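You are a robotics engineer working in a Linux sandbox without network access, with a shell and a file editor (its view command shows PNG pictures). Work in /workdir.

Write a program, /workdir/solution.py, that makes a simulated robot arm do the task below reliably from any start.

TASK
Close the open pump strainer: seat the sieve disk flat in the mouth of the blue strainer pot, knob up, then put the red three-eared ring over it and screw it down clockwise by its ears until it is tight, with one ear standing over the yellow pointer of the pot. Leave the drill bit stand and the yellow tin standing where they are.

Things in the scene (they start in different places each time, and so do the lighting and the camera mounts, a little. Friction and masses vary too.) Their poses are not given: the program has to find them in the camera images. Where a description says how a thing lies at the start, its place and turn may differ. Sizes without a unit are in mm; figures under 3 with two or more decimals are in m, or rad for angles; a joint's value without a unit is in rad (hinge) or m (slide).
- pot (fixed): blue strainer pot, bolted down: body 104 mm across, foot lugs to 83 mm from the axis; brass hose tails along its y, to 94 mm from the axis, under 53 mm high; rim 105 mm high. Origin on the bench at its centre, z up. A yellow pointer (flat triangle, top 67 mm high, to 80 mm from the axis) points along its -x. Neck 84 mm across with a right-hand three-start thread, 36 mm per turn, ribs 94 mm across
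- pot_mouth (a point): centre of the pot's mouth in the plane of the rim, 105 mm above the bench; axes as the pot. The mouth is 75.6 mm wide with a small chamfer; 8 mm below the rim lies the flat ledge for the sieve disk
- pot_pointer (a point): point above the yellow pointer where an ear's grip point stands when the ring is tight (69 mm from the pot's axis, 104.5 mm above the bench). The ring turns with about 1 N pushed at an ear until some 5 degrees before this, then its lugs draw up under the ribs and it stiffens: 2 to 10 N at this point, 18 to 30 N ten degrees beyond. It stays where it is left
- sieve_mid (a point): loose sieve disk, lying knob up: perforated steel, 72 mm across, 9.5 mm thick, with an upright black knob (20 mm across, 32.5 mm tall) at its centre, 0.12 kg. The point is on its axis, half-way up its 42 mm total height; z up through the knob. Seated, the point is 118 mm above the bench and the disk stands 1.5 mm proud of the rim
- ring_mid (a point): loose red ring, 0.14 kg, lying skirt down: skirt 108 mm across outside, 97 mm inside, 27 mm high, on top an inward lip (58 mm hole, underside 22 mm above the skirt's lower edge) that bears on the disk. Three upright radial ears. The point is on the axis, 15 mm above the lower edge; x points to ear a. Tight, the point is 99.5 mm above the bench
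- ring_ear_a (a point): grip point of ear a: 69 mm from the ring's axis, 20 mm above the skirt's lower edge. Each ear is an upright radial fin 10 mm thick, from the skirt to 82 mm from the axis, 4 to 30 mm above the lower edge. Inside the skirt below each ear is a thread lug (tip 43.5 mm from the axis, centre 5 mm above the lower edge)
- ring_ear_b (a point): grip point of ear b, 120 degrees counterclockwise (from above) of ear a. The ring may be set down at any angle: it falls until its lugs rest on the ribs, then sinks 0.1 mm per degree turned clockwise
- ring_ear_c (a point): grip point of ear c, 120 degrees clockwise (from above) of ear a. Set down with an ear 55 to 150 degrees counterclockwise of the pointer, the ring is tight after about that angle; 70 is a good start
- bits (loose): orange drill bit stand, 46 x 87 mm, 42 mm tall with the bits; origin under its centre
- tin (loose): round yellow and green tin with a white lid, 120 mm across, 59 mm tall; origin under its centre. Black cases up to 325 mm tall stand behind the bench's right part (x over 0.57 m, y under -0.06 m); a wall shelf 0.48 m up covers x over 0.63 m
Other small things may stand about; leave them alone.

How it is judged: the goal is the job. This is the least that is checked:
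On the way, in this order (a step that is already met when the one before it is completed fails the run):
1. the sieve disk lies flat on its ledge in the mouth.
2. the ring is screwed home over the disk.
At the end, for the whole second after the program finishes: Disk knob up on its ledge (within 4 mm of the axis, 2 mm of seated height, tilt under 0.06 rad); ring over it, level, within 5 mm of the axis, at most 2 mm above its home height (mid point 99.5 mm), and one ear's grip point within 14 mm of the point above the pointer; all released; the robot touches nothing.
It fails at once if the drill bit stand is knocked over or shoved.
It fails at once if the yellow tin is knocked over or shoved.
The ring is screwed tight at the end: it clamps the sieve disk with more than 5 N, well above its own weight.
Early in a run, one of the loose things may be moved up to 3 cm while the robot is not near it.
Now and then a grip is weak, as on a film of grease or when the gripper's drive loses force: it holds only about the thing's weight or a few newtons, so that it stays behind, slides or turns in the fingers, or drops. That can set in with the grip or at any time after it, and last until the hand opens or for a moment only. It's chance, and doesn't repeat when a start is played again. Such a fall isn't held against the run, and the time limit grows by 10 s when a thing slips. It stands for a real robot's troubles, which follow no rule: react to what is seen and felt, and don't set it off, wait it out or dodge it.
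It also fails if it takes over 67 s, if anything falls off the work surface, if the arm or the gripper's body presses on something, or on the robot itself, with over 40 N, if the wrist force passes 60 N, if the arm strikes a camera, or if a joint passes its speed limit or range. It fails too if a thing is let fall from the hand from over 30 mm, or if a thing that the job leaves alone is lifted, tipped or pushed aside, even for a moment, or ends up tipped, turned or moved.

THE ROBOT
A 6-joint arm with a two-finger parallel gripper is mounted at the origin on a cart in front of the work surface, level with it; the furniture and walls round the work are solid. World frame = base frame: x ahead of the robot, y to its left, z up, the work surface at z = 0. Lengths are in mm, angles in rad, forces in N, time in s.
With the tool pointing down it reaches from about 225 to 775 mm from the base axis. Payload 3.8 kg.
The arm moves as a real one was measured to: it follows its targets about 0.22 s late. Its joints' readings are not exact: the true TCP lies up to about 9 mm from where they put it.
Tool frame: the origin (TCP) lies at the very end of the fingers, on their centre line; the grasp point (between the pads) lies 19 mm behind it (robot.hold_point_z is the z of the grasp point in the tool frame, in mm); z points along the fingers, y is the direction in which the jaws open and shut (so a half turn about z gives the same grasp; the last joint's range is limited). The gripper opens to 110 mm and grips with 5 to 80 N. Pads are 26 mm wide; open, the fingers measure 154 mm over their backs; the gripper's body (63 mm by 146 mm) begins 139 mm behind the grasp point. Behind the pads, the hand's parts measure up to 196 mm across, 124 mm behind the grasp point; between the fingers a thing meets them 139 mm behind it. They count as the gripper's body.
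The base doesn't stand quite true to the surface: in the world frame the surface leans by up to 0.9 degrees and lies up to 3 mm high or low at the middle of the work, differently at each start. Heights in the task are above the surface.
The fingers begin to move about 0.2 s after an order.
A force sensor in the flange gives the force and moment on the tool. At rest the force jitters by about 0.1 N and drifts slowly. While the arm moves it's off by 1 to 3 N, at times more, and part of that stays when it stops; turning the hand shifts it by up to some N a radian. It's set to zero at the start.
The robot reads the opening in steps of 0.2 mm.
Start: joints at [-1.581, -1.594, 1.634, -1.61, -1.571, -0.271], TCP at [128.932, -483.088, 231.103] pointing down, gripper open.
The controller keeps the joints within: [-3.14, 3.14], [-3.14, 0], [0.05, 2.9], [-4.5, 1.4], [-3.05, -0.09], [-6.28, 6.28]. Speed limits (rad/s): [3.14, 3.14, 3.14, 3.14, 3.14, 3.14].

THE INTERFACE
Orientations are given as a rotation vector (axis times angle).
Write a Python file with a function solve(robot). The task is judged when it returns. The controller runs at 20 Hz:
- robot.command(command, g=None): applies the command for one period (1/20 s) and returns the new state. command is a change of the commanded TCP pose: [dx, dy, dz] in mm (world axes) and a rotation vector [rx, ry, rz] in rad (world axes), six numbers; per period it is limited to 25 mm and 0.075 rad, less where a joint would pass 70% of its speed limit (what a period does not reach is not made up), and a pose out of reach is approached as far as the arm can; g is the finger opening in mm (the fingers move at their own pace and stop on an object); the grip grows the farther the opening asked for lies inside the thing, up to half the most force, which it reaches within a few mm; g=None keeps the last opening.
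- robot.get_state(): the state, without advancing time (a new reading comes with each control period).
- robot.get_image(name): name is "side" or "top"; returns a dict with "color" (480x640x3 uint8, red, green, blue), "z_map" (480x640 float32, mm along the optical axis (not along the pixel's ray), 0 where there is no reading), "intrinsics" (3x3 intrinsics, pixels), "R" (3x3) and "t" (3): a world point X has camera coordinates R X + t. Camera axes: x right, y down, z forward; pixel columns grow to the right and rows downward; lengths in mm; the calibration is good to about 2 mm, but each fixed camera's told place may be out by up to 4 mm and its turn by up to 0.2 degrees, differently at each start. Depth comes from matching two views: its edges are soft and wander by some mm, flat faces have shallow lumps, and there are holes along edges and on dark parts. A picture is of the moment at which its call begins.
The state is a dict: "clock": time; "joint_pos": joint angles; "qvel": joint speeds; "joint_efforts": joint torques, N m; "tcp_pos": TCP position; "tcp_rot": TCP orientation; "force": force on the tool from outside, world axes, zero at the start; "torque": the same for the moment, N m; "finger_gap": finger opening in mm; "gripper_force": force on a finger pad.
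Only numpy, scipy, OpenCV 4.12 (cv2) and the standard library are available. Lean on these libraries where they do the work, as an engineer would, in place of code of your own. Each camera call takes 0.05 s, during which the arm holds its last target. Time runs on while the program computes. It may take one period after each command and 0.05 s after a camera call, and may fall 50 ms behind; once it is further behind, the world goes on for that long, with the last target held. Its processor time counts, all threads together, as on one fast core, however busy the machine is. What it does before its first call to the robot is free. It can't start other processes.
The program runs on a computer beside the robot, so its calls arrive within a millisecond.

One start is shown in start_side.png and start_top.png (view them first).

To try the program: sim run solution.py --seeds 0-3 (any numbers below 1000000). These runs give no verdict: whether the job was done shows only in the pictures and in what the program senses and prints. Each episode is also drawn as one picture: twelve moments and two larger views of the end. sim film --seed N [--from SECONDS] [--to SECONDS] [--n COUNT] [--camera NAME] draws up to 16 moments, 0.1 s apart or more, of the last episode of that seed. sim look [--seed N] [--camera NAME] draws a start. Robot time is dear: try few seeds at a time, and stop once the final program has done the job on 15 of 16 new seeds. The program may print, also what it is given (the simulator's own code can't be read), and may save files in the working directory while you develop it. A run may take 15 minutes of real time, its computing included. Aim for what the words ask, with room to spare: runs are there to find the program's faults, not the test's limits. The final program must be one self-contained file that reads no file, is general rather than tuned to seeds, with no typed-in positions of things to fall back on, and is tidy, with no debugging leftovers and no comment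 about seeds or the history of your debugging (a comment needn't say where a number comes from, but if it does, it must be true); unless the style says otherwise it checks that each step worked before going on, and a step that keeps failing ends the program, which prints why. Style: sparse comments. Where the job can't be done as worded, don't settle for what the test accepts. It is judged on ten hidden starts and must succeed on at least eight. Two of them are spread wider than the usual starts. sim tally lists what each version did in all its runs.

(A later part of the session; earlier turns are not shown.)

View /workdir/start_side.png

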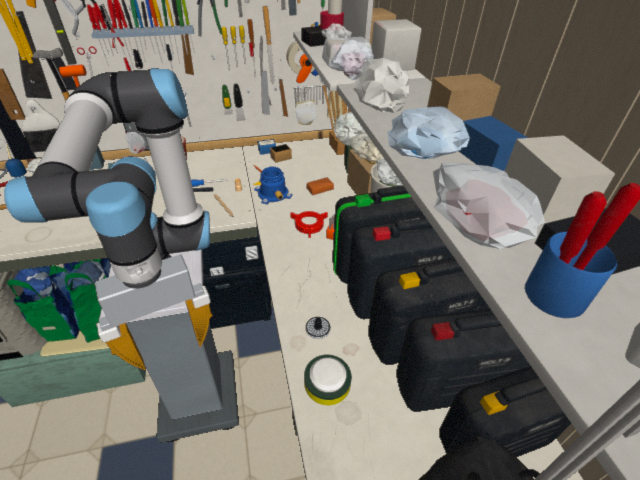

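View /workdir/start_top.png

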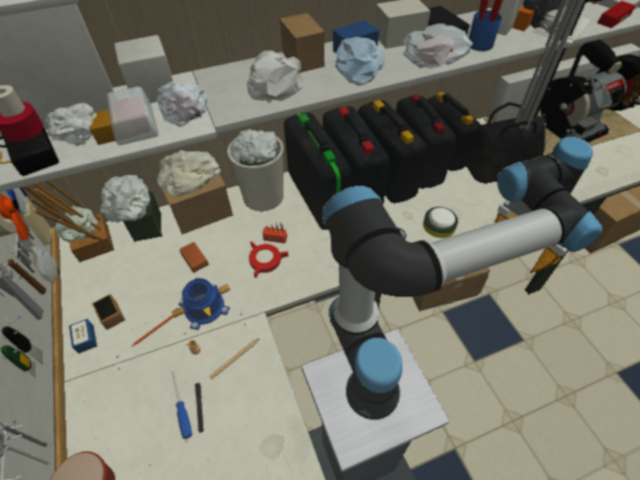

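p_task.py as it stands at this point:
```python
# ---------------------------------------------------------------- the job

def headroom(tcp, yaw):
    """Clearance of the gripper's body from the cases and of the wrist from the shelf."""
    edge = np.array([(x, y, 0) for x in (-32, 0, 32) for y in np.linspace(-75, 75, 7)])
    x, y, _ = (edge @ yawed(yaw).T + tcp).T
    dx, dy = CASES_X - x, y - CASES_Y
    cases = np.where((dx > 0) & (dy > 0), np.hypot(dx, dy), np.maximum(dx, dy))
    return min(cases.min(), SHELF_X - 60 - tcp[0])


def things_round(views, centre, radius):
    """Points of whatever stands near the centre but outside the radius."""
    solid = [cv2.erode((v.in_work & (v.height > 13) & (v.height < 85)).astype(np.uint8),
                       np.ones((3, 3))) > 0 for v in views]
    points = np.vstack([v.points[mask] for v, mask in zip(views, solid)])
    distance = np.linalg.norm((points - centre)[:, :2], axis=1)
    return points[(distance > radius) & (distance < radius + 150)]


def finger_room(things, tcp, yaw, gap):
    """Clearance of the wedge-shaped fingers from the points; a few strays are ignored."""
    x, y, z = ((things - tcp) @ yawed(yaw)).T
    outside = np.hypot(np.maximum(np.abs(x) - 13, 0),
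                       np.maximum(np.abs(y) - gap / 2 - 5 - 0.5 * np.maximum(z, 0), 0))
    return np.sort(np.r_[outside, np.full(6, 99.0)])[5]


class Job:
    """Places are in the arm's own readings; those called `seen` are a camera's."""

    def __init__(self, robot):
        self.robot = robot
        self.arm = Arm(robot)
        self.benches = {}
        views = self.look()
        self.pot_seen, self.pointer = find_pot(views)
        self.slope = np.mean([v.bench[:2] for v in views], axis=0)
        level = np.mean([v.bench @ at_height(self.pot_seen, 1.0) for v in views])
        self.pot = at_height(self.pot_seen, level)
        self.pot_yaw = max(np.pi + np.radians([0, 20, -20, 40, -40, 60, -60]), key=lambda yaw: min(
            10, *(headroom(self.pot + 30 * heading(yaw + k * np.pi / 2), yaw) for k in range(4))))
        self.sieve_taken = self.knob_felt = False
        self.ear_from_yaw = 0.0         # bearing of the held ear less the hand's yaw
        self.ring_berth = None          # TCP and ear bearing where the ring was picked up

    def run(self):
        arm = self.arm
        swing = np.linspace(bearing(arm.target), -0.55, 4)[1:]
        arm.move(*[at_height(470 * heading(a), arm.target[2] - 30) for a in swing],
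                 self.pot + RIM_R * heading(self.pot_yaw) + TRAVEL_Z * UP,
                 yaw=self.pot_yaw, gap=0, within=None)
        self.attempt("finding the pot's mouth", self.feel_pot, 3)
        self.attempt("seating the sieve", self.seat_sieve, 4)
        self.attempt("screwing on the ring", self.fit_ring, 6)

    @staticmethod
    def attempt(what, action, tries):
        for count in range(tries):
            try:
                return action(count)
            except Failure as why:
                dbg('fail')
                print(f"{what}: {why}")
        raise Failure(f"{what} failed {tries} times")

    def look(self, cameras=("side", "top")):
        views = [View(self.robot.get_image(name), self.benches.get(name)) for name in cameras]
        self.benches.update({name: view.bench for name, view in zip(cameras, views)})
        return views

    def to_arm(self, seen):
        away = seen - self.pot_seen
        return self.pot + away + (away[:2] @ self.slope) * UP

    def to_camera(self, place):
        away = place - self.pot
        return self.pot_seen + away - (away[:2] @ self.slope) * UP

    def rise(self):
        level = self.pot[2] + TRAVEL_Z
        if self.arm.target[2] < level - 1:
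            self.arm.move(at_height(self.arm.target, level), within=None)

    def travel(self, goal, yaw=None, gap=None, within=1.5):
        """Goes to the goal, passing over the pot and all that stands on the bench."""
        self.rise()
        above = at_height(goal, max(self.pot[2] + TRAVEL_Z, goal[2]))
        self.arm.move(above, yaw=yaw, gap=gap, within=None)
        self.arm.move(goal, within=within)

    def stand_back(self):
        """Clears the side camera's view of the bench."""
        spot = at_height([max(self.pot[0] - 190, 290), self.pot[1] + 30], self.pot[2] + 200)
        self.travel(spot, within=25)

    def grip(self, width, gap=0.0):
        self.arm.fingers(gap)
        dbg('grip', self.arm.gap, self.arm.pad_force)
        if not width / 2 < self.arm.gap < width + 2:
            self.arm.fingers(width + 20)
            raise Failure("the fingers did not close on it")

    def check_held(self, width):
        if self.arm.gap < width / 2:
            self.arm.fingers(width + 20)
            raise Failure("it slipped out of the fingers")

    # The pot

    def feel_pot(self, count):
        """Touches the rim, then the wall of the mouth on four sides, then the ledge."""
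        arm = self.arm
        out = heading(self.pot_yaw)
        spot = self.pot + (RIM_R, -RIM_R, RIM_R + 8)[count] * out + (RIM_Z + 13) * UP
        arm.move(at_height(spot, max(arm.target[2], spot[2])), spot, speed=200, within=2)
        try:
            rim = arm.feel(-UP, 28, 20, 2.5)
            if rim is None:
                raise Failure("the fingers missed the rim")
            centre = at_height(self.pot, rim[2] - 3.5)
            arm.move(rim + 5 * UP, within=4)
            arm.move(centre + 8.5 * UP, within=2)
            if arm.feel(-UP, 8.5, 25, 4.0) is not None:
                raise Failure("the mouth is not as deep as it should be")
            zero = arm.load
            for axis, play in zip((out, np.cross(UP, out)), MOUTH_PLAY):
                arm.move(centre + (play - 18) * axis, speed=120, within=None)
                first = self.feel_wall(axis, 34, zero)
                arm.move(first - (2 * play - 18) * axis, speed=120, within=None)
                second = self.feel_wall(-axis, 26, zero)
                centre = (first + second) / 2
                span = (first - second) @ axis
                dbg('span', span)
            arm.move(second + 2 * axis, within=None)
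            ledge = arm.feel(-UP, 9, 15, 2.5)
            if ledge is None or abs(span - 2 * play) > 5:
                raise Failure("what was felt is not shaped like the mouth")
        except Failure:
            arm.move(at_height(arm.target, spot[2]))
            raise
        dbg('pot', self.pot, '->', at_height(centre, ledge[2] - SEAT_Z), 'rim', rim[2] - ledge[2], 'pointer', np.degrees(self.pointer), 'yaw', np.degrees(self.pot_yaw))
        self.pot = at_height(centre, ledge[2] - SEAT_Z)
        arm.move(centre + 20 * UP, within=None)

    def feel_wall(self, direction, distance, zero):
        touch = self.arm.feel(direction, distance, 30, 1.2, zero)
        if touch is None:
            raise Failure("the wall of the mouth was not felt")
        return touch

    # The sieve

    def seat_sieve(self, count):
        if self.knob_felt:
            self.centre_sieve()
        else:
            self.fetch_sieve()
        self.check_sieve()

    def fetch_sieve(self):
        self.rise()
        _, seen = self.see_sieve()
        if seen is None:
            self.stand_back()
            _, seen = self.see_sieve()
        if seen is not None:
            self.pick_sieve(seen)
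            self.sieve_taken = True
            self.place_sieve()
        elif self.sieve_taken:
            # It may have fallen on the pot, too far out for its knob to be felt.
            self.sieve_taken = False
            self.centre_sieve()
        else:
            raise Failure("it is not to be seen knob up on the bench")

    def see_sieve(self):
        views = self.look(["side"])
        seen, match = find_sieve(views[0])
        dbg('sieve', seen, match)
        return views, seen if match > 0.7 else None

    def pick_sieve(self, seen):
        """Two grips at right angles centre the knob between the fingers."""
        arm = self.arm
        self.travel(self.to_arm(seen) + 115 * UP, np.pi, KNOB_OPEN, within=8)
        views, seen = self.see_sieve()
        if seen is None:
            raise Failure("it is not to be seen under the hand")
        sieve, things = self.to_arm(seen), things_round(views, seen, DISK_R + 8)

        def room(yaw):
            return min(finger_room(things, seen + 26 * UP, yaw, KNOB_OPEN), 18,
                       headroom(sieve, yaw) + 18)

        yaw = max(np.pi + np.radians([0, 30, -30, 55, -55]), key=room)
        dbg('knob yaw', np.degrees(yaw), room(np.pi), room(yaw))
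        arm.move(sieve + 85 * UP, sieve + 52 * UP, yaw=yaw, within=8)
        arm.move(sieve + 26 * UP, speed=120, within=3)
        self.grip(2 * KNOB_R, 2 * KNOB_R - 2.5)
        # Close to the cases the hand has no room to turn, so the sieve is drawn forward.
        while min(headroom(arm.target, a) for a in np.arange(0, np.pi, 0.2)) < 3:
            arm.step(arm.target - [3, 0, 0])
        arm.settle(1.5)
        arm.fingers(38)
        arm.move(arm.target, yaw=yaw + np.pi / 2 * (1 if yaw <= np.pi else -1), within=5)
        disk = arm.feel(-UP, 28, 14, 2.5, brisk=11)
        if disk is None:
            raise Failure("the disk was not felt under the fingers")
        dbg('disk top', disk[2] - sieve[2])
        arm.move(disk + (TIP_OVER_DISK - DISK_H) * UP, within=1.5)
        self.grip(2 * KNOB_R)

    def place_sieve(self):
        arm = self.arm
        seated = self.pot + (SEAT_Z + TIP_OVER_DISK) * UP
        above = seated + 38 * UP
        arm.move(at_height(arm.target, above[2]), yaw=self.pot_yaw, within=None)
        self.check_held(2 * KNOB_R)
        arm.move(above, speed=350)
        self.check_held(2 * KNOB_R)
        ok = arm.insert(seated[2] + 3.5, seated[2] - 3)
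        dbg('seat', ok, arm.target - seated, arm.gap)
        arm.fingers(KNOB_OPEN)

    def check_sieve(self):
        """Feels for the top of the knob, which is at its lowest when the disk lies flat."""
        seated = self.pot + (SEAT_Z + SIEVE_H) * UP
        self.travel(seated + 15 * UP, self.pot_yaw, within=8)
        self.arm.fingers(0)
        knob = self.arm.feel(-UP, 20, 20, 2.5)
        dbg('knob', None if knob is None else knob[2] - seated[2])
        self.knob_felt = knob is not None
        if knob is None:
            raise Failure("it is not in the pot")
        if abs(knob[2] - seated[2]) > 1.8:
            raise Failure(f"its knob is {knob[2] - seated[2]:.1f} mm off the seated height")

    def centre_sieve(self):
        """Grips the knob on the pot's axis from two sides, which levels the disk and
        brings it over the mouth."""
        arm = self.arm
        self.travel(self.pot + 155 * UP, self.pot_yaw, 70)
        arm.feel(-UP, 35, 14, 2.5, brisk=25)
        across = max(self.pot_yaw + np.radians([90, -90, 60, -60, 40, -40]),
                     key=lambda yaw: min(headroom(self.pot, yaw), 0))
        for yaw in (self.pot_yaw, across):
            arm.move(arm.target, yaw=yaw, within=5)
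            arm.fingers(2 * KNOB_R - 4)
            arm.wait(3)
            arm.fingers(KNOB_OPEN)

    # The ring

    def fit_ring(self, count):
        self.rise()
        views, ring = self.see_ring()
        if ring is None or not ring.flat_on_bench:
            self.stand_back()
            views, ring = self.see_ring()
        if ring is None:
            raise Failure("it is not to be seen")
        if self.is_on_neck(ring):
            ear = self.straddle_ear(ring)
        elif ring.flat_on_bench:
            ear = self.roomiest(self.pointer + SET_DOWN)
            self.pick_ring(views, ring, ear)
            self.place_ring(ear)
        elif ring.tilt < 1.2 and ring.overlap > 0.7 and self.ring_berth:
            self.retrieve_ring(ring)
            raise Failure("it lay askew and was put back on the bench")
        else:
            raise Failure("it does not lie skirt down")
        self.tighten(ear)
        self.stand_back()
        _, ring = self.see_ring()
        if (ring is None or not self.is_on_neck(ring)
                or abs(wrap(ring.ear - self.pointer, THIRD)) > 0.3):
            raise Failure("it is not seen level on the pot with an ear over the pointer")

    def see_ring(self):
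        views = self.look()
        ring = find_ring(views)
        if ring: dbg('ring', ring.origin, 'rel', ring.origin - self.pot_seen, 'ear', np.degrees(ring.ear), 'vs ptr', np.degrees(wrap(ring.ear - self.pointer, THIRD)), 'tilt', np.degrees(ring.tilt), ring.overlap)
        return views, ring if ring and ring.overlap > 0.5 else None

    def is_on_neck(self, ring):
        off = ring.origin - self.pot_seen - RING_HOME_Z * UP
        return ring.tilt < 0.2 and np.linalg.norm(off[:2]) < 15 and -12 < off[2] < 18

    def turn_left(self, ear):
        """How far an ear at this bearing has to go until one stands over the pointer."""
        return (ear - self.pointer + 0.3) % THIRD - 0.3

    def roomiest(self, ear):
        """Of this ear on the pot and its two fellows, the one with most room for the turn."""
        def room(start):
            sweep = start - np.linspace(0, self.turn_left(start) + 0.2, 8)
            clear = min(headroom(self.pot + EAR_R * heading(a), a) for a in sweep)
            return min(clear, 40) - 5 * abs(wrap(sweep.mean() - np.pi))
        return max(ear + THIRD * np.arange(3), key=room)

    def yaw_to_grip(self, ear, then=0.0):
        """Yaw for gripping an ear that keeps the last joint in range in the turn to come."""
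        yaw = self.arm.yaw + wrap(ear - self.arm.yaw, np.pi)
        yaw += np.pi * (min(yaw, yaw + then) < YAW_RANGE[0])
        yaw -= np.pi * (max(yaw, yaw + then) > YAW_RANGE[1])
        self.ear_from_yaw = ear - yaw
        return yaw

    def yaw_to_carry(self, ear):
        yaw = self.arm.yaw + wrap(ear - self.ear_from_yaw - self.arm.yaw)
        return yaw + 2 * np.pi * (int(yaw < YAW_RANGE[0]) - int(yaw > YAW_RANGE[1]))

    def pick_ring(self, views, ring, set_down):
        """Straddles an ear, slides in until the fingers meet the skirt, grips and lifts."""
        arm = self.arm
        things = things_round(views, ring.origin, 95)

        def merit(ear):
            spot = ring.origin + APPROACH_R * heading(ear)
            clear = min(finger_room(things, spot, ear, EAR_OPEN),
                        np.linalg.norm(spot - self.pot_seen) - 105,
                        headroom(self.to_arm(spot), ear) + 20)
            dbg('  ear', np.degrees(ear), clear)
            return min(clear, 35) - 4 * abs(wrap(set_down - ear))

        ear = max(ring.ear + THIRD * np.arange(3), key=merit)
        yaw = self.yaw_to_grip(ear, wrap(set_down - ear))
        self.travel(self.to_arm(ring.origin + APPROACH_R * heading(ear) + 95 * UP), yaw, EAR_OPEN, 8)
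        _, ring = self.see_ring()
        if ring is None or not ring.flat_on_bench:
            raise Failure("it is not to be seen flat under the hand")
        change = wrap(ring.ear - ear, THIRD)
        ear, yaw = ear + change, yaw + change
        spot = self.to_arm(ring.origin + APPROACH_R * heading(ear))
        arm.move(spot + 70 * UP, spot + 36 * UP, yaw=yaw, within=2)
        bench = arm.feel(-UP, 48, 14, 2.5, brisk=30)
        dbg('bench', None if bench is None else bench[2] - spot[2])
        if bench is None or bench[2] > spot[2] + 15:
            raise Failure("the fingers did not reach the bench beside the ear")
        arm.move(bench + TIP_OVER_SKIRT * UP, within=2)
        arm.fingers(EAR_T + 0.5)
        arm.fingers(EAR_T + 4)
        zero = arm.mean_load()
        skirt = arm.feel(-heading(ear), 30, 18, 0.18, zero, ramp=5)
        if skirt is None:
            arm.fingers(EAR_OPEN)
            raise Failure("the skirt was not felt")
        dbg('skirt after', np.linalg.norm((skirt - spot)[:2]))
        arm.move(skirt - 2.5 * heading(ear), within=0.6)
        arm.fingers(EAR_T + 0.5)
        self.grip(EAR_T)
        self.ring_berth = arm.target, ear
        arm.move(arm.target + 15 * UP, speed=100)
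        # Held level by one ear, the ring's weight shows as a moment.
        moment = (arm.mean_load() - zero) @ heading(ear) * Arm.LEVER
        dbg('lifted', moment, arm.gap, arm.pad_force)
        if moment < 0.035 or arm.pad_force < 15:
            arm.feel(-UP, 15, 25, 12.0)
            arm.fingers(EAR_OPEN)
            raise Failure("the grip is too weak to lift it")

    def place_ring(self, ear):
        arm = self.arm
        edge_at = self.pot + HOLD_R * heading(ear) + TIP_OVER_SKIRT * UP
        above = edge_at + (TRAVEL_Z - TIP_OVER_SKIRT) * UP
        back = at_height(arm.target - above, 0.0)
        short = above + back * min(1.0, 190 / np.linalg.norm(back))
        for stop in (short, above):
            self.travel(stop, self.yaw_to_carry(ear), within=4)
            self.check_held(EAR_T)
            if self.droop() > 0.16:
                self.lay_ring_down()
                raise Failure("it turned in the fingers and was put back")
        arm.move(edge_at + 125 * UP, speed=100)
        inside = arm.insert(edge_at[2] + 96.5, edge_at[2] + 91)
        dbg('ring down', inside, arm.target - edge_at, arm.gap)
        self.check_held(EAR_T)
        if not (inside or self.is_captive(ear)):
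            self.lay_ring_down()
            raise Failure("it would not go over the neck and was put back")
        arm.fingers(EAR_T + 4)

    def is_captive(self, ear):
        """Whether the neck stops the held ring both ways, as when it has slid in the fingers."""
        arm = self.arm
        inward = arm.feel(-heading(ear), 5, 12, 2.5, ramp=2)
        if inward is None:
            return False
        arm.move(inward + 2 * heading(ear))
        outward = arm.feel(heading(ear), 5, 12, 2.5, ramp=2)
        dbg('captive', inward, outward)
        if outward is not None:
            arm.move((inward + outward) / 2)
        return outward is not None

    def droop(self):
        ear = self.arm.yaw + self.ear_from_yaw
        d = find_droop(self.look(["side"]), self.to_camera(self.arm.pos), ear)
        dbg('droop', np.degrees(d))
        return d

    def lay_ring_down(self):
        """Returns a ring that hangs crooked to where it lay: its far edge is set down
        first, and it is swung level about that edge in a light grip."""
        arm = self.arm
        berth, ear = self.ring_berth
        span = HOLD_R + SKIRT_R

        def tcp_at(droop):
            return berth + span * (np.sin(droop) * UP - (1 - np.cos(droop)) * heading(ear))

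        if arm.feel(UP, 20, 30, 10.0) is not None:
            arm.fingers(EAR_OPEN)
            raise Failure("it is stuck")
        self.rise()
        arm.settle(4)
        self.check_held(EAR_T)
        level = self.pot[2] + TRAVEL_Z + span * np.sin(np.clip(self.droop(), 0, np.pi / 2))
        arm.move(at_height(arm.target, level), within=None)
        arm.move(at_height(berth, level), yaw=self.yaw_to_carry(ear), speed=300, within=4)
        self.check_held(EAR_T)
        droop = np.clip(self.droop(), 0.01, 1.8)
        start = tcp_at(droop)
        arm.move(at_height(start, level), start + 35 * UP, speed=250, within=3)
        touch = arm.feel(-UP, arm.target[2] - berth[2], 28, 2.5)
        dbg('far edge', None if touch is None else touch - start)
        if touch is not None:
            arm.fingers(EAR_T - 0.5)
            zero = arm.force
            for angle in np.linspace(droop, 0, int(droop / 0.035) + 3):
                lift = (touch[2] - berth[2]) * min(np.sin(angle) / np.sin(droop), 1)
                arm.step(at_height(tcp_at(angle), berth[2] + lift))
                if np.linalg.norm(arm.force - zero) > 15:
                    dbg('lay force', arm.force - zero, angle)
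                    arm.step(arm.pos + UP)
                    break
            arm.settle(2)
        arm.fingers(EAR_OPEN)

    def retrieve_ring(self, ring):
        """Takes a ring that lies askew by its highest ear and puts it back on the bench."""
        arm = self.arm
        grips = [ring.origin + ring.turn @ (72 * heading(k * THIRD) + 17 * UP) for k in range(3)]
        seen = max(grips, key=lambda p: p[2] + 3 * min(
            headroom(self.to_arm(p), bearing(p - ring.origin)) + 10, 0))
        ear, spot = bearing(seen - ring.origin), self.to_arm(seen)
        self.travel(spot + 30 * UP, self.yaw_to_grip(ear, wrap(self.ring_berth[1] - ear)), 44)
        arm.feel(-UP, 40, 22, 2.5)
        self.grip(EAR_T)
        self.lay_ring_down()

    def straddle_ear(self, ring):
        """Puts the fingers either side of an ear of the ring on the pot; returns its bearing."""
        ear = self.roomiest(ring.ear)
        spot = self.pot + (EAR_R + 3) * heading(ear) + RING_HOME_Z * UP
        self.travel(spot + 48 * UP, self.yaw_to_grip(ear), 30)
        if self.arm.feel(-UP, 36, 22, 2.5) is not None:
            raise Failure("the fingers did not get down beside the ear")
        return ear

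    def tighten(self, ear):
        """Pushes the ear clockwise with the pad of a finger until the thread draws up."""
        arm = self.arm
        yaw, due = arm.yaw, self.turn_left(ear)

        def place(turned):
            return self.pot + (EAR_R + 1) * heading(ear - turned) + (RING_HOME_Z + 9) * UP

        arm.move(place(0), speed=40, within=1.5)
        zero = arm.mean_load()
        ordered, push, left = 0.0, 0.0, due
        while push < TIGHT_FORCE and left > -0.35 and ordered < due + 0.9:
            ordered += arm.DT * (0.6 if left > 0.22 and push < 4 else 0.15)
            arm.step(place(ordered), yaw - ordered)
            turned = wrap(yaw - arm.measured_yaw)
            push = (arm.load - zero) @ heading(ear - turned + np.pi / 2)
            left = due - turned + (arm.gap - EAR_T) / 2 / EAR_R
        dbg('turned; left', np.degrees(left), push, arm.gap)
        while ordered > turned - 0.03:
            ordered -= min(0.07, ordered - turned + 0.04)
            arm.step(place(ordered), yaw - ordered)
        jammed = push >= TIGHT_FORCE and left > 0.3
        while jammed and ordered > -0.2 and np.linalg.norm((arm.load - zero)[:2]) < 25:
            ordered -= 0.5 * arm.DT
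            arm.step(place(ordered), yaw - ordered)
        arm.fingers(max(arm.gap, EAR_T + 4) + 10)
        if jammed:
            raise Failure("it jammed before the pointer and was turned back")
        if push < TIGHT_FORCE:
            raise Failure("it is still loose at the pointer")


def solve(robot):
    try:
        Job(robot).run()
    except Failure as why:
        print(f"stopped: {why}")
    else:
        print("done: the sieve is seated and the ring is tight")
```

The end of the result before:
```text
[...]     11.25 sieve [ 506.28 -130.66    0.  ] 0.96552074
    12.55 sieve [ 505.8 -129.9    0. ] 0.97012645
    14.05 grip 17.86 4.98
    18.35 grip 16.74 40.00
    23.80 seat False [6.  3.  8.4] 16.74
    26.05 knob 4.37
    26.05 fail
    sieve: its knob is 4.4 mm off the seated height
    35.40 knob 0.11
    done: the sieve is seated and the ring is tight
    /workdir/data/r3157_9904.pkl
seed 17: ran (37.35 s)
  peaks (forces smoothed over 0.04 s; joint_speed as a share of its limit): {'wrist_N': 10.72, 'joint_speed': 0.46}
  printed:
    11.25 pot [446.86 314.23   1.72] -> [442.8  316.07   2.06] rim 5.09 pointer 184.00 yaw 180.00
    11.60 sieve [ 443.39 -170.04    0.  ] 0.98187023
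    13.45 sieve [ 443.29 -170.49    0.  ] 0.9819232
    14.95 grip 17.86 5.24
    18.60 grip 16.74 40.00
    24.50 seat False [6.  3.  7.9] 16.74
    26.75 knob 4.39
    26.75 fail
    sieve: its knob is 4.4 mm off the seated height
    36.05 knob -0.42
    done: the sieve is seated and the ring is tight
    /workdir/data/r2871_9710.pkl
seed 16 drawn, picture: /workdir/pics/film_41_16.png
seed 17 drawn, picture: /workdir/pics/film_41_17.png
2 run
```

```bash
cd /workdir; python3 - <<'E'
s=open('p_task.py').read()
a=s.index("        # Close to the cases the hand"); b=s.index("        arm.fingers(38)")
s=s[:a]+'''        if sieve[0] > TURN_X:
            pulls = [np.array([TURN_X - sieve[0], aside, 0]) for aside in (0, 20, -20, 40, -40)]
            pull = max(pulls, key=lambda p: min(finger_room(things, seen + p + 99 * UP, 0, 16), 55))
            arm.move(arm.target + pull, speed=80, within=1.5)
'''+s[b:]
s=s.replace("min(finger_room(things, seen + p + 99 * UP, 0, 16), 55)","min(distance_to(things, seen + p), 70)")
s=s.replace('''def finger_room(things, tcp, yaw, gap):
    """Clearance of the wedge-shaped fingers from the points; a few strays are ignored."""
    x, y, z = ((things - tcp) @ yawed(yaw)).T
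    outside = np.hypot(np.maximum(np.abs(x) - 13, 0),
                       np.maximum(np.abs(y) - gap / 2 - 5 - 0.5 * np.maximum(z, 0), 0))
    return np.sort(np.r_[outside, np.full(6, 99.0)])[5]
''','''def nearest(distances):
    """The least distance, a few stray points aside."""
    return np.sort(np.r_[distances, np.full(6, 99.0)])[5]


def distance_to(things, place):
    return nearest(np.linalg.norm((things - place)[:, :2], axis=1))


def finger_room(things, tcp, yaw, gap):
    """Clearance of the wedge-shaped fingers from the points."""
    x, y, z = ((things - tcp) @ yawed(yaw)).T
    return nearest(np.hypot(np.maximum(np.abs(x) - 13, 0),
                            np.maximum(np.abs(y) - gap / 2 - 5 - 0.5 * np.maximum(z, 0), 0)))
''')
s=s.replace('''        d = find_droop(self.look(["side"]), self.to_camera(self.arm.pos), ear)
        dbg('droop', np.degrees(d))
        return d
''','''        return find_droop(self.look(["side"]), self.to_camera(self.arm.pos), ear)
''')
s=s.replace("ok = arm.insert(seated","arm.insert(seated").replace("        dbg('seat', ok, arm.target - seated, arm.gap)\n","")
s=s.replace('''mm off the seated height")
''','''mm off the seated height")
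        print(f"sieve seated: knob {knob[2] - seated[2]:+.1f} mm from its due height")
''')
s=s.replace('''            raise Failure("it is still loose at the pointer")
''','''            raise Failure("it is still loose at the pointer")
        print(f"ring drawn up: {push:.0f} N at the ear, {-np.degrees(left):+.0f} deg past the pointer")
''')
open('p_task.py','w').write(s)
h=open('p_head.py').read().replace("RIM_R =","TURN_X = CASES_X - 83           # beyond this the hand has no room to turn beside the cases\nRIM_R =")
open('p_head.py','w').write(h)
E
cat > build.sh <<'E'
cat p_head.py p_vision.py p_arm.py p_task.py | grep -vE '^\s*(if ring: )?dbg\(' > solution.py
E
sh build.sh; python3 -m py_compile solution.py; grep -c dbg solution.py; awk 'length>100{print FNR": "length}' solution.py; cat solution.py
```

```text
0
376: 101
397: 104
885: 101
1038: 103
"""Close the pump strainer: seat the sieve disk, then screw the ring down over it.

The cameras give rough poses. The fits are far tighter than cameras and joint readings
are accurate, so the pot is located by touch and each part is registered in the fingers.
Units: mm, rad, N, s.
"""
from functools import cached_property, reduce
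from typing import NamedTuple

import cv2
import numpy as np
from scipy.optimize import least_squares
from scipy.spatial.transform import Rotation

cv2.setNumThreads(1)

RIM_Z = 105.0
DISK_R, DISK_H, KNOB_R, SIEVE_H = 36.0, 9.5, 10.0, 42.0
SEAT_Z = RIM_Z - 8.0
SKIRT_R, RING_H, EAR_R, EAR_T = 54.0, 27.0, 69.0, 10.0
RING_HOME_Z = 84.5
THIRD = 2 * np.pi / 3
WORK_X, WORK_Y = (300.0, 700.0), (-560.0, 680.0)
CASES_X, CASES_Y, SHELF_X = 570.0, -60.0, 630.0
TURN_X = CASES_X - 83           # beyond this the hand has no room to turn beside the cases
RIM_R = 40.5
MOUTH_PLAY = (26.2, 32.0)       # free travel of the shut fingers from the mouth's centre: x, y
TRAVEL_Z = 160.0
KNOB_OPEN, EAR_OPEN = 46.0, 40.0
TIP_OVER_SKIRT = 4.0            # fingertips above the lower edge of the held ring
HOLD_R = 63.8                   # TCP to the ring's axis with the fingers against the skirt
APPROACH_R = 79.0               # the fingers come down on an ear this far from the ring's axis
TIP_OVER_DISK = 12.5            # fingertips above the underside of the held disk
YAW_RANGE = (0.2, 7.5)          # leaves the last joint room for screwing
SET_DOWN = np.radians(75)
TIGHT_FORCE = 12.5
UP = np.array([0.0, 0.0, 1.0])


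class Failure(Exception):
    """A step did not work."""


def heading(angle):
    return np.array([np.cos(angle), np.sin(angle), 0.0])


def bearing(v):
    return np.arctan2(v[1], v[0])


def wrap(angle, period=2 * np.pi):
    return (angle + period / 2) % period - period / 2


def at_height(p, z):
    return np.array([p[0], p[1], z])


# ---------------------------------------------------------------- vision

def circle(radius, z, n=32):
    a = np.linspace(0, 2 * np.pi, n, endpoint=False)
    return np.c_[radius * np.cos(a), radius * np.sin(a), np.full(n, z)]


def cylinder(radius, z0, z1):
    return np.vstack([circle(radius, z0), circle(radius, z1)])


def ear_corners(angle):
    out, side = heading(angle), heading(angle + np.pi / 2)
    return np.array([r * out + s * side + z * UP
                     for r in (52, 82) for s in (-5, 5) for z in (4, 30)])


# A shape is a list of convex solids and the circles through all of which one can see.
RING_SHAPE = ([cylinder(SKIRT_R, 0, RING_H)] + [ear_corners(k * THIRD) for k in range(3)],
              [circle(29, RING_H), circle(29, 22), circle(48.5, 0)])
POT_SHAPE = ([cylinder(51, 0, 66), cylinder(44, 66, 95), cylinder(38, 95, 103),
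              cylinder(64, 0, 6)], [])
DISK_SHAPE = ([cylinder(DISK_R, 0, DISK_H)], [])
KNOB_SHAPE = ([cylinder(KNOB_R, DISK_H, SIEVE_H)], [])


class View:
    """One picture. Heights are above the bench as this camera sees it, and colours are
    scaled so that the bench is a grey of 200."""

    def __init__(self, image, bench=None):
        self.K, self.R, self.t = image["intrinsics"], image["R"], image["t"]
        depth = image["z_map"]
        self.valid = depth > 0
        self.eye = -self.R.T @ self.t
        v, u = np.mgrid[:depth.shape[0], :depth.shape[1]].astype(np.float32)
        to_world = (np.linalg.inv(self.K).T @ self.R).T.astype(np.float32)
        self.rays = cv2.transform(cv2.merge([u, v, np.ones_like(u)]), to_world)
        self.points = self.rays * depth[..., None] + self.eye.astype(np.float32)
        x, y, z = cv2.split(self.points)
        self.in_work = (self.valid & (x > WORK_X[0]) & (x < WORK_X[1])
                        & (y > WORK_Y[0]) & (y < WORK_Y[1]))
        self.bench = self.fit_bench() if bench is None else bench
        a, b, c = self.bench.astype(np.float32)
        self.points[..., 2] = self.height = z - (a * x + b * y + c)
        white = np.median(image["color"][self.in_work & (np.abs(self.height) < 5)][::5], axis=0)
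        self.shade = image["color"] * (200 / white).astype(np.float32)

    @cached_property
    def rgb(self):
        """Colour without haze and flare, which show as a local floor under all channels."""
        r, g, b = cv2.split(self.shade)
        floor = cv2.erode(cv2.blur(cv2.min(cv2.min(r, g), b), (2, 2)), np.ones((29, 29)))
        floor = cv2.blur(np.minimum(floor, 100), (7, 7))
        return np.maximum(self.shade - floor[..., None], 0)

    def fit_bench(self):
        pts = self.points[self.in_work].astype(float)
        pts = pts[np.abs(pts[:, 2]) < 30][::3]
        rows = np.c_[pts[:, :2], np.ones(len(pts))]
        keep = np.ones(len(pts), bool)
        for limit in (15, 10, 7, 7):
            plane = np.linalg.lstsq(rows[keep], pts[keep, 2], rcond=None)[0]
            keep = np.abs(rows @ plane - pts[:, 2]) < limit
        return plane

    def project(self, pts):
        pts = np.array(pts, float)
        pts[..., 2] += pts[..., :2] @ self.bench[:2] + self.bench[2]
        px = (pts @ self.R.T + self.t) @ self.K.T
        return px[..., :2] / px[..., 2:]

    def on_level(self, mask, height):
        """Where the rays of the masked pixels cross the given height."""
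        rays = self.rays[mask].astype(float)
        normal = np.r_[-self.bench[:2], 1.0]
        reach = (height + self.bench[2] - normal @ self.eye) / (rays @ normal)
        return self.eye[:2] + rays[:, :2] * reach[:, None]

    @cached_property
    def red(self):
        r, g, b = cv2.split(self.rgb)
        orange = np.maximum(g - b - 0.04 * r, 0)
        return np.clip((r - np.maximum(g, b) - 3 * orange) / (0.5 * r + 12), 0, 1)

    @cached_property
    def blue(self):
        r, g, b = cv2.split(self.rgb)
        return np.clip((b - r - 4) / (0.45 * b + 10), 0, 1) * (b > g)

    def colours_at(self, pts):
        px = self.project(pts).astype(np.float32)
        return cv2.split(cv2.remap(self.rgb, px[..., 0], px[..., 1], cv2.INTER_LINEAR))


class Patch:
    """The part of a view round a point, in which silhouettes are drawn."""
    FINE = 3

    def __init__(self, view, centre, radius):
        self.view = view
        half = radius * view.K[0, 0] / np.linalg.norm(centre - view.eye) * 1.15
        mid = view.project(centre)
        size = np.array(view.valid.shape[::-1])
        self.low = np.clip(mid - half, 0, size - 4).astype(int)
        high = np.clip(mid + half + 1, self.low + 4, size).astype(int)
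        self.size = high - self.low
        self.window = np.s_[self.low[1]:high[1], self.low[0]:high[0]]

    def draw(self, shape, origin, turn=np.eye(3)):
        def hull(pts):
            px = (self.view.project(pts @ turn.T + origin) - self.low + 0.5) * self.FINE - 0.5
            outline = cv2.convexHull(np.round(px * 16).astype(np.int32))
            blank = np.zeros(self.size[::-1] * self.FINE, np.uint8)
            return cv2.fillConvexPoly(blank, outline, 255, shift=4)

        solids, openings = shape
        canvas = hull(solids[0])
        if openings:
            canvas &= ~reduce(np.bitwise_and, map(hull, openings))
        canvas = reduce(np.bitwise_or, map(hull, solids[1:]), canvas)
        return soften(cv2.resize(canvas, tuple(self.size), interpolation=cv2.INTER_AREA)) / 255


def soften(img):
    return cv2.GaussianBlur(img.astype(np.float32), (0, 0), 0.9)


def yawed(angle):
    return Rotation.from_rotvec(angle * UP).as_matrix()


def refine(residual, start, steps):
    """Least squares on drawn silhouettes, with differences wide enough to show in pixels."""
    def jacobian(x):
        return np.stack([(residual(x + d) - residual(x - d)) / (2 * d.sum())
                         for d in np.diag(steps)], axis=1)
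    start = np.array(start, float)
    fit = least_squares(lambda d: residual(start + d), np.zeros(len(start)),
                        lambda d: jacobian(start + d), x_scale=4 * np.array(steps), max_nfev=8)
    return start + fit.x


def densest(xy, kernel_of_radius, cell=4.0):
    """Place in the work area where the points, weighted by their distance, count most."""
    edges = [np.arange(*WORK_X, cell), np.arange(*WORK_Y, cell)]
    grid = np.histogram2d(xy[:, 0], xy[:, 1], edges)[0].astype(np.float32)
    offsets = np.arange(-25, 26) * cell
    kernel = kernel_of_radius(np.hypot(*np.meshgrid(offsets, offsets))).astype(np.float32)
    score = cv2.filter2D(grid, -1, kernel, borderType=cv2.BORDER_CONSTANT)
    i, j = np.unravel_index(score.argmax(), score.shape)
    return np.array([edges[0][i], edges[1][j], 0.0]) + [cell / 2, cell / 2, 0], score.max()


def find_pot(views):
    """Axis of the pot and the bearing of its pointer."""
    neck = np.vstack([v.points[v.in_work & (v.blue > 0.8) & (v.height > 70) & (v.height < 120)]
                      for v in views])
    rough, count = densest(neck, lambda r: (r < 50) * 1.0)
    if count < 60:
        raise Failure("the pot is not to be seen")
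    parts = []
    for view in views:
        patch = Patch(view, rough + 55 * UP, 105)
        blue, rgb = view.blue[patch.window], view.rgb[patch.window]
        plain = (blue > 0.3) | (rgb.min(2) > 0.55 * rgb.max(2))
        plain &= view.height[patch.window] < 125
        parts.append((patch, soften(blue), cv2.erode(plain.astype(np.uint8), np.ones((3, 3)))))

    def residual(origin):
        return np.concatenate([(weight * (patch.draw(POT_SHAPE, origin) - seen)).ravel()
                               for patch, seen, weight in parts] + [[0.05 * origin[2]]])

    origin = refine(residual, rough, [1.0, 1.0, 1.0])
    return at_height(origin, 0.0), find_pointer(views, origin)


def find_pointer(views, origin):
    """Bearing at which the yellow pointer and the brass tails beside it match best."""
    angles = np.radians(np.arange(0, 360, 2))
    out = np.c_[np.cos(angles), np.sin(angles), 0 * angles][:, None]
    side = np.cross(UP, out)
    r, s = np.array([(58, -4), (58, 0), (58, 4), (64, -3), (64, 0), (64, 3), (70, 0), (75, 0)]).T
    pointer = origin + r[:, None] * out + s[:, None] * side + 67 * UP
    tails = origin + np.array([-88, -80, -72, 72, 80, 88])[:, None] * side + 40 * UP
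    yellow = brass = 0.0
    for view in views:
        r, g, b = view.colours_at(pointer)
        yellow += np.clip((g - b - 2 * np.abs(0.9 * r - g)) / (g + 20), 0, 1).mean(1)
        r, g, b = view.colours_at(tails)
        brass += np.clip(np.minimum(g - b - 0.15 * g, 2 * g - r) / (g + 20), 0, 0.4).mean(1)
    best = (yellow + brass).argmax()
    if yellow[best] < 0.2:
        raise Failure("the pot's pointer is not to be seen")
    return angles[best]


class RingFit:
    """Compares the red in some views with the ring's silhouette."""

    def __init__(self, views, centre, radius=115):
        self.parts = []
        for view in views:
            patch = Patch(view, centre + 15 * UP, radius)
            red = view.red[patch.window]
            r, g, b = cv2.split(view.rgb[patch.window])
            valid = view.valid[patch.window]
            in_front = (view.height[patch.window] > centre[2] + 65) & valid
            in_front |= ~valid & (cv2.dilate(in_front.astype(np.uint8), np.ones((9, 9))) > 0)
            in_front |= (g - b > 0.2 * r + 5) | (r + g + b < 60)
            if centre[2] < 60:
                in_front |= view.blue[patch.window] > 0.3
            hidden = cv2.dilate((in_front & (red < 0.5)).astype(np.uint8), np.ones((3, 3)))
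            self.parts.append((patch, soften(red), 1.0 - hidden))

    def residual(self, origin, turn):
        return np.concatenate([(weight * (patch.draw(RING_SHAPE, origin, turn) - seen)).ravel()
                               for patch, seen, weight in self.parts])

    def cost(self, origin, turn):
        return np.square(self.residual(origin, turn)).sum()

    def pose(self, origin, turn):
        common = total = 0.0
        for patch, seen, weight in self.parts:
            drawn = patch.draw(RING_SHAPE, origin, turn)
            near = weight * cv2.dilate((drawn > 0.1).astype(np.uint8), np.ones((5, 5)))
            common += (near * np.minimum(drawn, seen)).sum()
            total += (near * np.maximum(drawn, seen)).sum()
        return RingPose(origin, turn, common / max(total, 100.0))

    def best_spin(self, origin, lean):
        turns = [lean @ yawed(a) for a in np.arange(0, THIRD, THIRD / 10)]
        return min(turns, key=lambda turn: self.cost(origin, turn))

    def slide(self, origin, lean=np.eye(3)):
        """Best pose at the given height and lean."""
        turn = self.best_spin(origin, lean)
        x, y, spin = refine(lambda p: self.residual(at_height(p, origin[2]), turn @ yawed(p[2])),
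                            [origin[0], origin[1], 0.0], [1.0, 1.0, 0.03])
        return self.pose(np.array([x, y, origin[2]]), turn @ yawed(spin))

    def free(self, origin, turn):
        """Best pose of all near the given one."""
        def moved(p):
            new = Rotation.from_rotvec(p[3:]).as_matrix() @ turn
            return origin + p[:3] + 15 * (turn - new) @ UP, new
        return self.pose(*moved(refine(lambda p: np.r_[self.residual(*moved(p)), 0.1 * p[:3]],
                                       np.zeros(6), [1.0] * 3 + [0.03] * 3)))


class RingPose(NamedTuple):
    origin: np.ndarray          # centre of the skirt's lower edge
    turn: np.ndarray
    overlap: float

    @property
    def ear(self):
        return bearing(self.turn[:, 0])

    @property
    def flat_on_bench(self):
        return self.origin[2] == 0 and self.tilt < 1e-3

    @property
    def tilt(self):
        return np.arccos(np.clip(self.turn[2, 2], -1, 1))


def red_points(views, top):
    return np.vstack([v.points[(v.red > 0.95) & v.in_work & (v.height < top)] for v in views])


def find_ring(views):
    """Pose of the ring wherever it lies; exactly level if it is flat on the bench.
    None if there is too little red."""
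    points = red_points(views, 170)
    rough, count = densest(points, lambda r: ((r > 20) & (r < 62)) - 1.0 * (r < 14))
    if count < 60:
        return None
    points = points[np.linalg.norm((points - rough)[:, :2], axis=1) < 70]
    middle = at_height(rough, np.median(points[:, 2]))
    fit = RingFit(views, middle - 20 * UP)
    if middle[2] < 34:
        upright = fit.slide(rough)
        free = fit.free(upright.origin, upright.turn)
        if free.tilt < 0.2 and upright.overlap > 0.6:
            inverted = fit.slide(at_height(upright.origin, 30.0), np.diag([1.0, -1.0, -1.0]))
            return max(upright, inverted, key=lambda pose: pose.overlap)
    normal = np.linalg.eigh(np.cov(points.T))[1][:, 0]
    leans = [np.eye(3), Rotation.align_vectors(normal * np.sign(normal[2]), UP)[0].as_matrix()]
    starts = [fit.slide(middle - 20 * lean @ UP, lean) for lean in leans]
    start = max(starts, key=lambda pose: pose.overlap)
    return fit.free(start.origin, start.turn)


def find_droop(views, tcp, ear):
    """Angle by which the ring hangs down from the fingers that hold its ear."""
< truncated lines 363-712 >
... 30, 1.2, zero)
        if touch is None:
            raise Failure("the wall of the mouth was not felt")
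        return touch

    # The sieve

    def seat_sieve(self, count):
        if self.knob_felt:
            self.centre_sieve()
        else:
            self.fetch_sieve()
        self.check_sieve()

    def fetch_sieve(self):
        self.rise()
        _, seen = self.see_sieve()
        if seen is None:
            self.stand_back()
            _, seen = self.see_sieve()
        if seen is not None:
            self.pick_sieve(seen)
            self.sieve_taken = True
            self.place_sieve()
        elif self.sieve_taken:
            # It may have fallen on the pot, too far out for its knob to be felt.
            self.sieve_taken = False
            self.centre_sieve()
        else:
            raise Failure("it is not to be seen knob up on the bench")

    def see_sieve(self):
        views = self.look(["side"])
        seen, match = find_sieve(views[0])
        return views, seen if match > 0.7 else None

    def pick_sieve(self, seen):
        """Two grips at right angles centre the knob between the fingers."""
        arm = self.arm
        self.travel(self.to_arm(seen) + 115 * UP, np.pi, KNOB_OPEN, within=8)
        views, seen = self.see_sieve()
        if seen is None:
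            raise Failure("it is not to be seen under the hand")
        sieve, things = self.to_arm(seen), things_round(views, seen, DISK_R + 8)

        def room(yaw):
            return min(finger_room(things, seen + 26 * UP, yaw, KNOB_OPEN), 18,
                       headroom(sieve, yaw) + 18)

        yaw = max(np.pi + np.radians([0, 30, -30, 55, -55]), key=room)
        arm.move(sieve + 85 * UP, sieve + 52 * UP, yaw=yaw, within=8)
        arm.move(sieve + 26 * UP, speed=120, within=3)
        self.grip(2 * KNOB_R, 2 * KNOB_R - 2.5)
        if sieve[0] > TURN_X:
            pulls = [np.array([TURN_X - sieve[0], aside, 0]) for aside in (0, 20, -20, 40, -40)]
            pull = max(pulls, key=lambda p: min(distance_to(things, seen + p), 70))
            arm.move(arm.target + pull, speed=80, within=1.5)
        arm.fingers(38)
        arm.move(arm.target, yaw=yaw + np.pi / 2 * (1 if yaw <= np.pi else -1), within=5)
        disk = arm.feel(-UP, 28, 14, 2.5, brisk=11)
        if disk is None:
            raise Failure("the disk was not felt under the fingers")
        arm.move(disk + (TIP_OVER_DISK - DISK_H) * UP, within=1.5)
        self.grip(2 * KNOB_R)

    def place_sieve(self):
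        arm = self.arm
        seated = self.pot + (SEAT_Z + TIP_OVER_DISK) * UP
        above = seated + 38 * UP
        arm.move(at_height(arm.target, above[2]), yaw=self.pot_yaw, within=None)
        self.check_held(2 * KNOB_R)
        arm.move(above, speed=350)
        self.check_held(2 * KNOB_R)
        arm.insert(seated[2] + 3.5, seated[2] - 3)
        arm.fingers(KNOB_OPEN)

    def check_sieve(self):
        """Feels for the top of the knob, which is at its lowest when the disk lies flat."""
        seated = self.pot + (SEAT_Z + SIEVE_H) * UP
        self.travel(seated + 15 * UP, self.pot_yaw, within=8)
        self.arm.fingers(0)
        knob = self.arm.feel(-UP, 20, 20, 2.5)
        self.knob_felt = knob is not None
        if knob is None:
            raise Failure("it is not in the pot")
        if abs(knob[2] - seated[2]) > 1.8:
            raise Failure(f"its knob is {knob[2] - seated[2]:.1f} mm off the seated height")
        print(f"sieve seated: knob {knob[2] - seated[2]:+.1f} mm from its due height")

    def centre_sieve(self):
        """Grips the knob on the pot's axis from two sides, which levels the disk and
        brings it over the mouth."""
        arm = self.arm
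        self.travel(self.pot + 155 * UP, self.pot_yaw, 70)
        arm.feel(-UP, 35, 14, 2.5, brisk=25)
        across = max(self.pot_yaw + np.radians([90, -90, 60, -60, 40, -40]),
                     key=lambda yaw: min(headroom(self.pot, yaw), 0))
        for yaw in (self.pot_yaw, across):
            arm.move(arm.target, yaw=yaw, within=5)
            arm.fingers(2 * KNOB_R - 4)
            arm.wait(3)
            arm.fingers(KNOB_OPEN)

    # The ring

    def fit_ring(self, count):
        self.rise()
        views, ring = self.see_ring()
        if ring is None or not ring.flat_on_bench:
            self.stand_back()
            views, ring = self.see_ring()
        if ring is None:
            raise Failure("it is not to be seen")
        if self.is_on_neck(ring):
            ear = self.straddle_ear(ring)
        elif ring.flat_on_bench:
            ear = self.roomiest(self.pointer + SET_DOWN)
            self.pick_ring(views, ring, ear)
            self.place_ring(ear)
        elif ring.tilt < 1.2 and ring.overlap > 0.7 and self.ring_berth:
            self.retrieve_ring(ring)
            raise Failure("it lay askew and was put back on the bench")
        else:
            raise Failure("it does not lie skirt down")
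        self.tighten(ear)
        self.stand_back()
        _, ring = self.see_ring()
        if (ring is None or not self.is_on_neck(ring)
                or abs(wrap(ring.ear - self.pointer, THIRD)) > 0.3):
            raise Failure("it is not seen level on the pot with an ear over the pointer")

    def see_ring(self):
        views = self.look()
        ring = find_ring(views)
        return views, ring if ring and ring.overlap > 0.5 else None

    def is_on_neck(self, ring):
        off = ring.origin - self.pot_seen - RING_HOME_Z * UP
        return ring.tilt < 0.2 and np.linalg.norm(off[:2]) < 15 and -12 < off[2] < 18

    def turn_left(self, ear):
        """How far an ear at this bearing has to go until one stands over the pointer."""
        return (ear - self.pointer + 0.3) % THIRD - 0.3

    def roomiest(self, ear):
        """Of this ear on the pot and its two fellows, the one with most room for the turn."""
        def room(start):
            sweep = start - np.linspace(0, self.turn_left(start) + 0.2, 8)
            clear = min(headroom(self.pot + EAR_R * heading(a), a) for a in sweep)
            return min(clear, 40) - 5 * abs(wrap(sweep.mean() - np.pi))
        return max(ear + THIRD * np.arange(3), key=room)

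    def yaw_to_grip(self, ear, then=0.0):
        """Yaw for gripping an ear that keeps the last joint in range in the turn to come."""
        yaw = self.arm.yaw + wrap(ear - self.arm.yaw, np.pi)
        yaw += np.pi * (min(yaw, yaw + then) < YAW_RANGE[0])
        yaw -= np.pi * (max(yaw, yaw + then) > YAW_RANGE[1])
        self.ear_from_yaw = ear - yaw
        return yaw

    def yaw_to_carry(self, ear):
        yaw = self.arm.yaw + wrap(ear - self.ear_from_yaw - self.arm.yaw)
        return yaw + 2 * np.pi * (int(yaw < YAW_RANGE[0]) - int(yaw > YAW_RANGE[1]))

    def pick_ring(self, views, ring, set_down):
        """Straddles an ear, slides in until the fingers meet the skirt, grips and lifts."""
        arm = self.arm
        things = things_round(views, ring.origin, 95)

        def merit(ear):
            spot = ring.origin + APPROACH_R * heading(ear)
            clear = min(finger_room(things, spot, ear, EAR_OPEN),
                        np.linalg.norm(spot - self.pot_seen) - 105,
                        headroom(self.to_arm(spot), ear) + 20)
            return min(clear, 35) - 4 * abs(wrap(set_down - ear))

        ear = max(ring.ear + THIRD * np.arange(3), key=merit)
        yaw = self.yaw_to_grip(ear, wrap(set_down - ear))
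        self.travel(self.to_arm(ring.origin + APPROACH_R * heading(ear) + 95 * UP), yaw, EAR_OPEN, 8)
        _, ring = self.see_ring()
        if ring is None or not ring.flat_on_bench:
            raise Failure("it is not to be seen flat under the hand")
        change = wrap(ring.ear - ear, THIRD)
        ear, yaw = ear + change, yaw + change
        spot = self.to_arm(ring.origin + APPROACH_R * heading(ear))
        arm.move(spot + 70 * UP, spot + 36 * UP, yaw=yaw, within=2)
        bench = arm.feel(-UP, 48, 14, 2.5, brisk=30)
        if bench is None or bench[2] > spot[2] + 15:
            raise Failure("the fingers did not reach the bench beside the ear")
        arm.move(bench + TIP_OVER_SKIRT * UP, within=2)
        arm.fingers(EAR_T + 0.5)
        arm.fingers(EAR_T + 4)
        zero = arm.mean_load()
        skirt = arm.feel(-heading(ear), 30, 18, 0.18, zero, ramp=5)
        if skirt is None:
            arm.fingers(EAR_OPEN)
            raise Failure("the skirt was not felt")
        arm.move(skirt - 2.5 * heading(ear), within=0.6)
        arm.fingers(EAR_T + 0.5)
        self.grip(EAR_T)
        self.ring_berth = arm.target, ear
        arm.move(arm.target + 15 * UP, speed=100)
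        # Held level by one ear, the ring's weight shows as a moment.
        moment = (arm.mean_load() - zero) @ heading(ear) * Arm.LEVER
        if moment < 0.035 or arm.pad_force < 15:
            arm.feel(-UP, 15, 25, 12.0)
            arm.fingers(EAR_OPEN)
            raise Failure("the grip is too weak to lift it")

    def place_ring(self, ear):
        arm = self.arm
        edge_at = self.pot + HOLD_R * heading(ear) + TIP_OVER_SKIRT * UP
        above = edge_at + (TRAVEL_Z - TIP_OVER_SKIRT) * UP
        back = at_height(arm.target - above, 0.0)
        short = above + back * min(1.0, 190 / np.linalg.norm(back))
        for stop in (short, above):
            self.travel(stop, self.yaw_to_carry(ear), within=4)
            self.check_held(EAR_T)
            if self.droop() > 0.16:
                self.lay_ring_down()
                raise Failure("it turned in the fingers and was put back")
        arm.move(edge_at + 125 * UP, speed=100)
        inside = arm.insert(edge_at[2] + 96.5, edge_at[2] + 91)
        self.check_held(EAR_T)
        if not (inside or self.is_captive(ear)):
            self.lay_ring_down()
            raise Failure("it would not go over the neck and was put back")
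        arm.fingers(EAR_T + 4)

    def is_captive(self, ear):
        """Whether the neck stops the held ring both ways, as when it has slid in the fingers."""
        arm = self.arm
        inward = arm.feel(-heading(ear), 5, 12, 2.5, ramp=2)
        if inward is None:
            return False
        arm.move(inward + 2 * heading(ear))
        outward = arm.feel(heading(ear), 5, 12, 2.5, ramp=2)
        if outward is not None:
            arm.move((inward + outward) / 2)
        return outward is not None

    def droop(self):
        ear = self.arm.yaw + self.ear_from_yaw
        return find_droop(self.look(["side"]), self.to_camera(self.arm.pos), ear)

    def lay_ring_down(self):
        """Returns a ring that hangs crooked to where it lay: its far edge is set down
        first, and it is swung level about that edge in a light grip."""
        arm = self.arm
        berth, ear = self.ring_berth
        span = HOLD_R + SKIRT_R

        def tcp_at(droop):
            return berth + span * (np.sin(droop) * UP - (1 - np.cos(droop)) * heading(ear))

        if arm.feel(UP, 20, 30, 10.0) is not None:
            arm.fingers(EAR_OPEN)
            raise Failure("it is stuck")
        self.rise()
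        arm.settle(4)
        self.check_held(EAR_T)
        level = self.pot[2] + TRAVEL_Z + span * np.sin(np.clip(self.droop(), 0, np.pi / 2))
        arm.move(at_height(arm.target, level), within=None)
        arm.move(at_height(berth, level), yaw=self.yaw_to_carry(ear), speed=300, within=4)
        self.check_held(EAR_T)
        droop = np.clip(self.droop(), 0.01, 1.8)
        start = tcp_at(droop)
        arm.move(at_height(start, level), start + 35 * UP, speed=250, within=3)
        touch = arm.feel(-UP, arm.target[2] - berth[2], 28, 2.5)
        if touch is not None:
            arm.fingers(EAR_T - 0.5)
            zero = arm.force
            for angle in np.linspace(droop, 0, int(droop / 0.035) + 3):
                lift = (touch[2] - berth[2]) * min(np.sin(angle) / np.sin(droop), 1)
                arm.step(at_height(tcp_at(angle), berth[2] + lift))
                if np.linalg.norm(arm.force - zero) > 15:
                    arm.step(arm.pos + UP)
                    break
            arm.settle(2)
        arm.fingers(EAR_OPEN)

    def retrieve_ring(self, ring):
        """Takes a ring that lies askew by its highest ear and puts it back on the bench."""
        arm = self.arm
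        grips = [ring.origin + ring.turn @ (72 * heading(k * THIRD) + 17 * UP) for k in range(3)]
        seen = max(grips, key=lambda p: p[2] + 3 * min(
            headroom(self.to_arm(p), bearing(p - ring.origin)) + 10, 0))
        ear, spot = bearing(seen - ring.origin), self.to_arm(seen)
        self.travel(spot + 30 * UP, self.yaw_to_grip(ear, wrap(self.ring_berth[1] - ear)), 44)
        arm.feel(-UP, 40, 22, 2.5)
        self.grip(EAR_T)
        self.lay_ring_down()

    def straddle_ear(self, ring):
        """Puts the fingers either side of an ear of the ring on the pot; returns its bearing."""
        ear = self.roomiest(ring.ear)
        spot = self.pot + (EAR_R + 3) * heading(ear) + RING_HOME_Z * UP
        self.travel(spot + 48 * UP, self.yaw_to_grip(ear), 30)
        if self.arm.feel(-UP, 36, 22, 2.5) is not None:
            raise Failure("the fingers did not get down beside the ear")
        return ear

    def tighten(self, ear):
        """Pushes the ear clockwise with the pad of a finger until the thread draws up."""
        arm = self.arm
        yaw, due = arm.yaw, self.turn_left(ear)

        def place(turned):
            return self.pot + (EAR_R + 1) * heading(ear - turned) + (RING_HOME_Z + 9) * UP

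        arm.move(place(0), speed=40, within=1.5)
        zero = arm.mean_load()
        ordered, push, left = 0.0, 0.0, due
        while push < TIGHT_FORCE and left > -0.35 and ordered < due + 0.9:
            ordered += arm.DT * (0.6 if left > 0.22 and push < 4 else 0.15)
            arm.step(place(ordered), yaw - ordered)
            turned = wrap(yaw - arm.measured_yaw)
            push = (arm.load - zero) @ heading(ear - turned + np.pi / 2)
            left = due - turned + (arm.gap - EAR_T) / 2 / EAR_R
        while ordered > turned - 0.03:
            ordered -= min(0.07, ordered - turned + 0.04)
            arm.step(place(ordered), yaw - ordered)
        jammed = push >= TIGHT_FORCE and left > 0.3
        while jammed and ordered > -0.2 and np.linalg.norm((arm.load - zero)[:2]) < 25:
            ordered -= 0.5 * arm.DT
            arm.step(place(ordered), yaw - ordered)
        arm.fingers(max(arm.gap, EAR_T + 4) + 10)
        if jammed:
            raise Failure("it jammed before the pointer and was turned back")
        if push < TIGHT_FORCE:
            raise Failure("it is still loose at the pointer")
        print(f"ring drawn up: {push:.0f} N at the ear, {-np.degrees(left):+.0f} deg past the pointer")


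def solve(robot):
    try:
        Job(robot).run()
    except Failure as why:
        print(f"stopped: {why}")
    else:
        print("done: the sieve is seated and the ring is tight")
```

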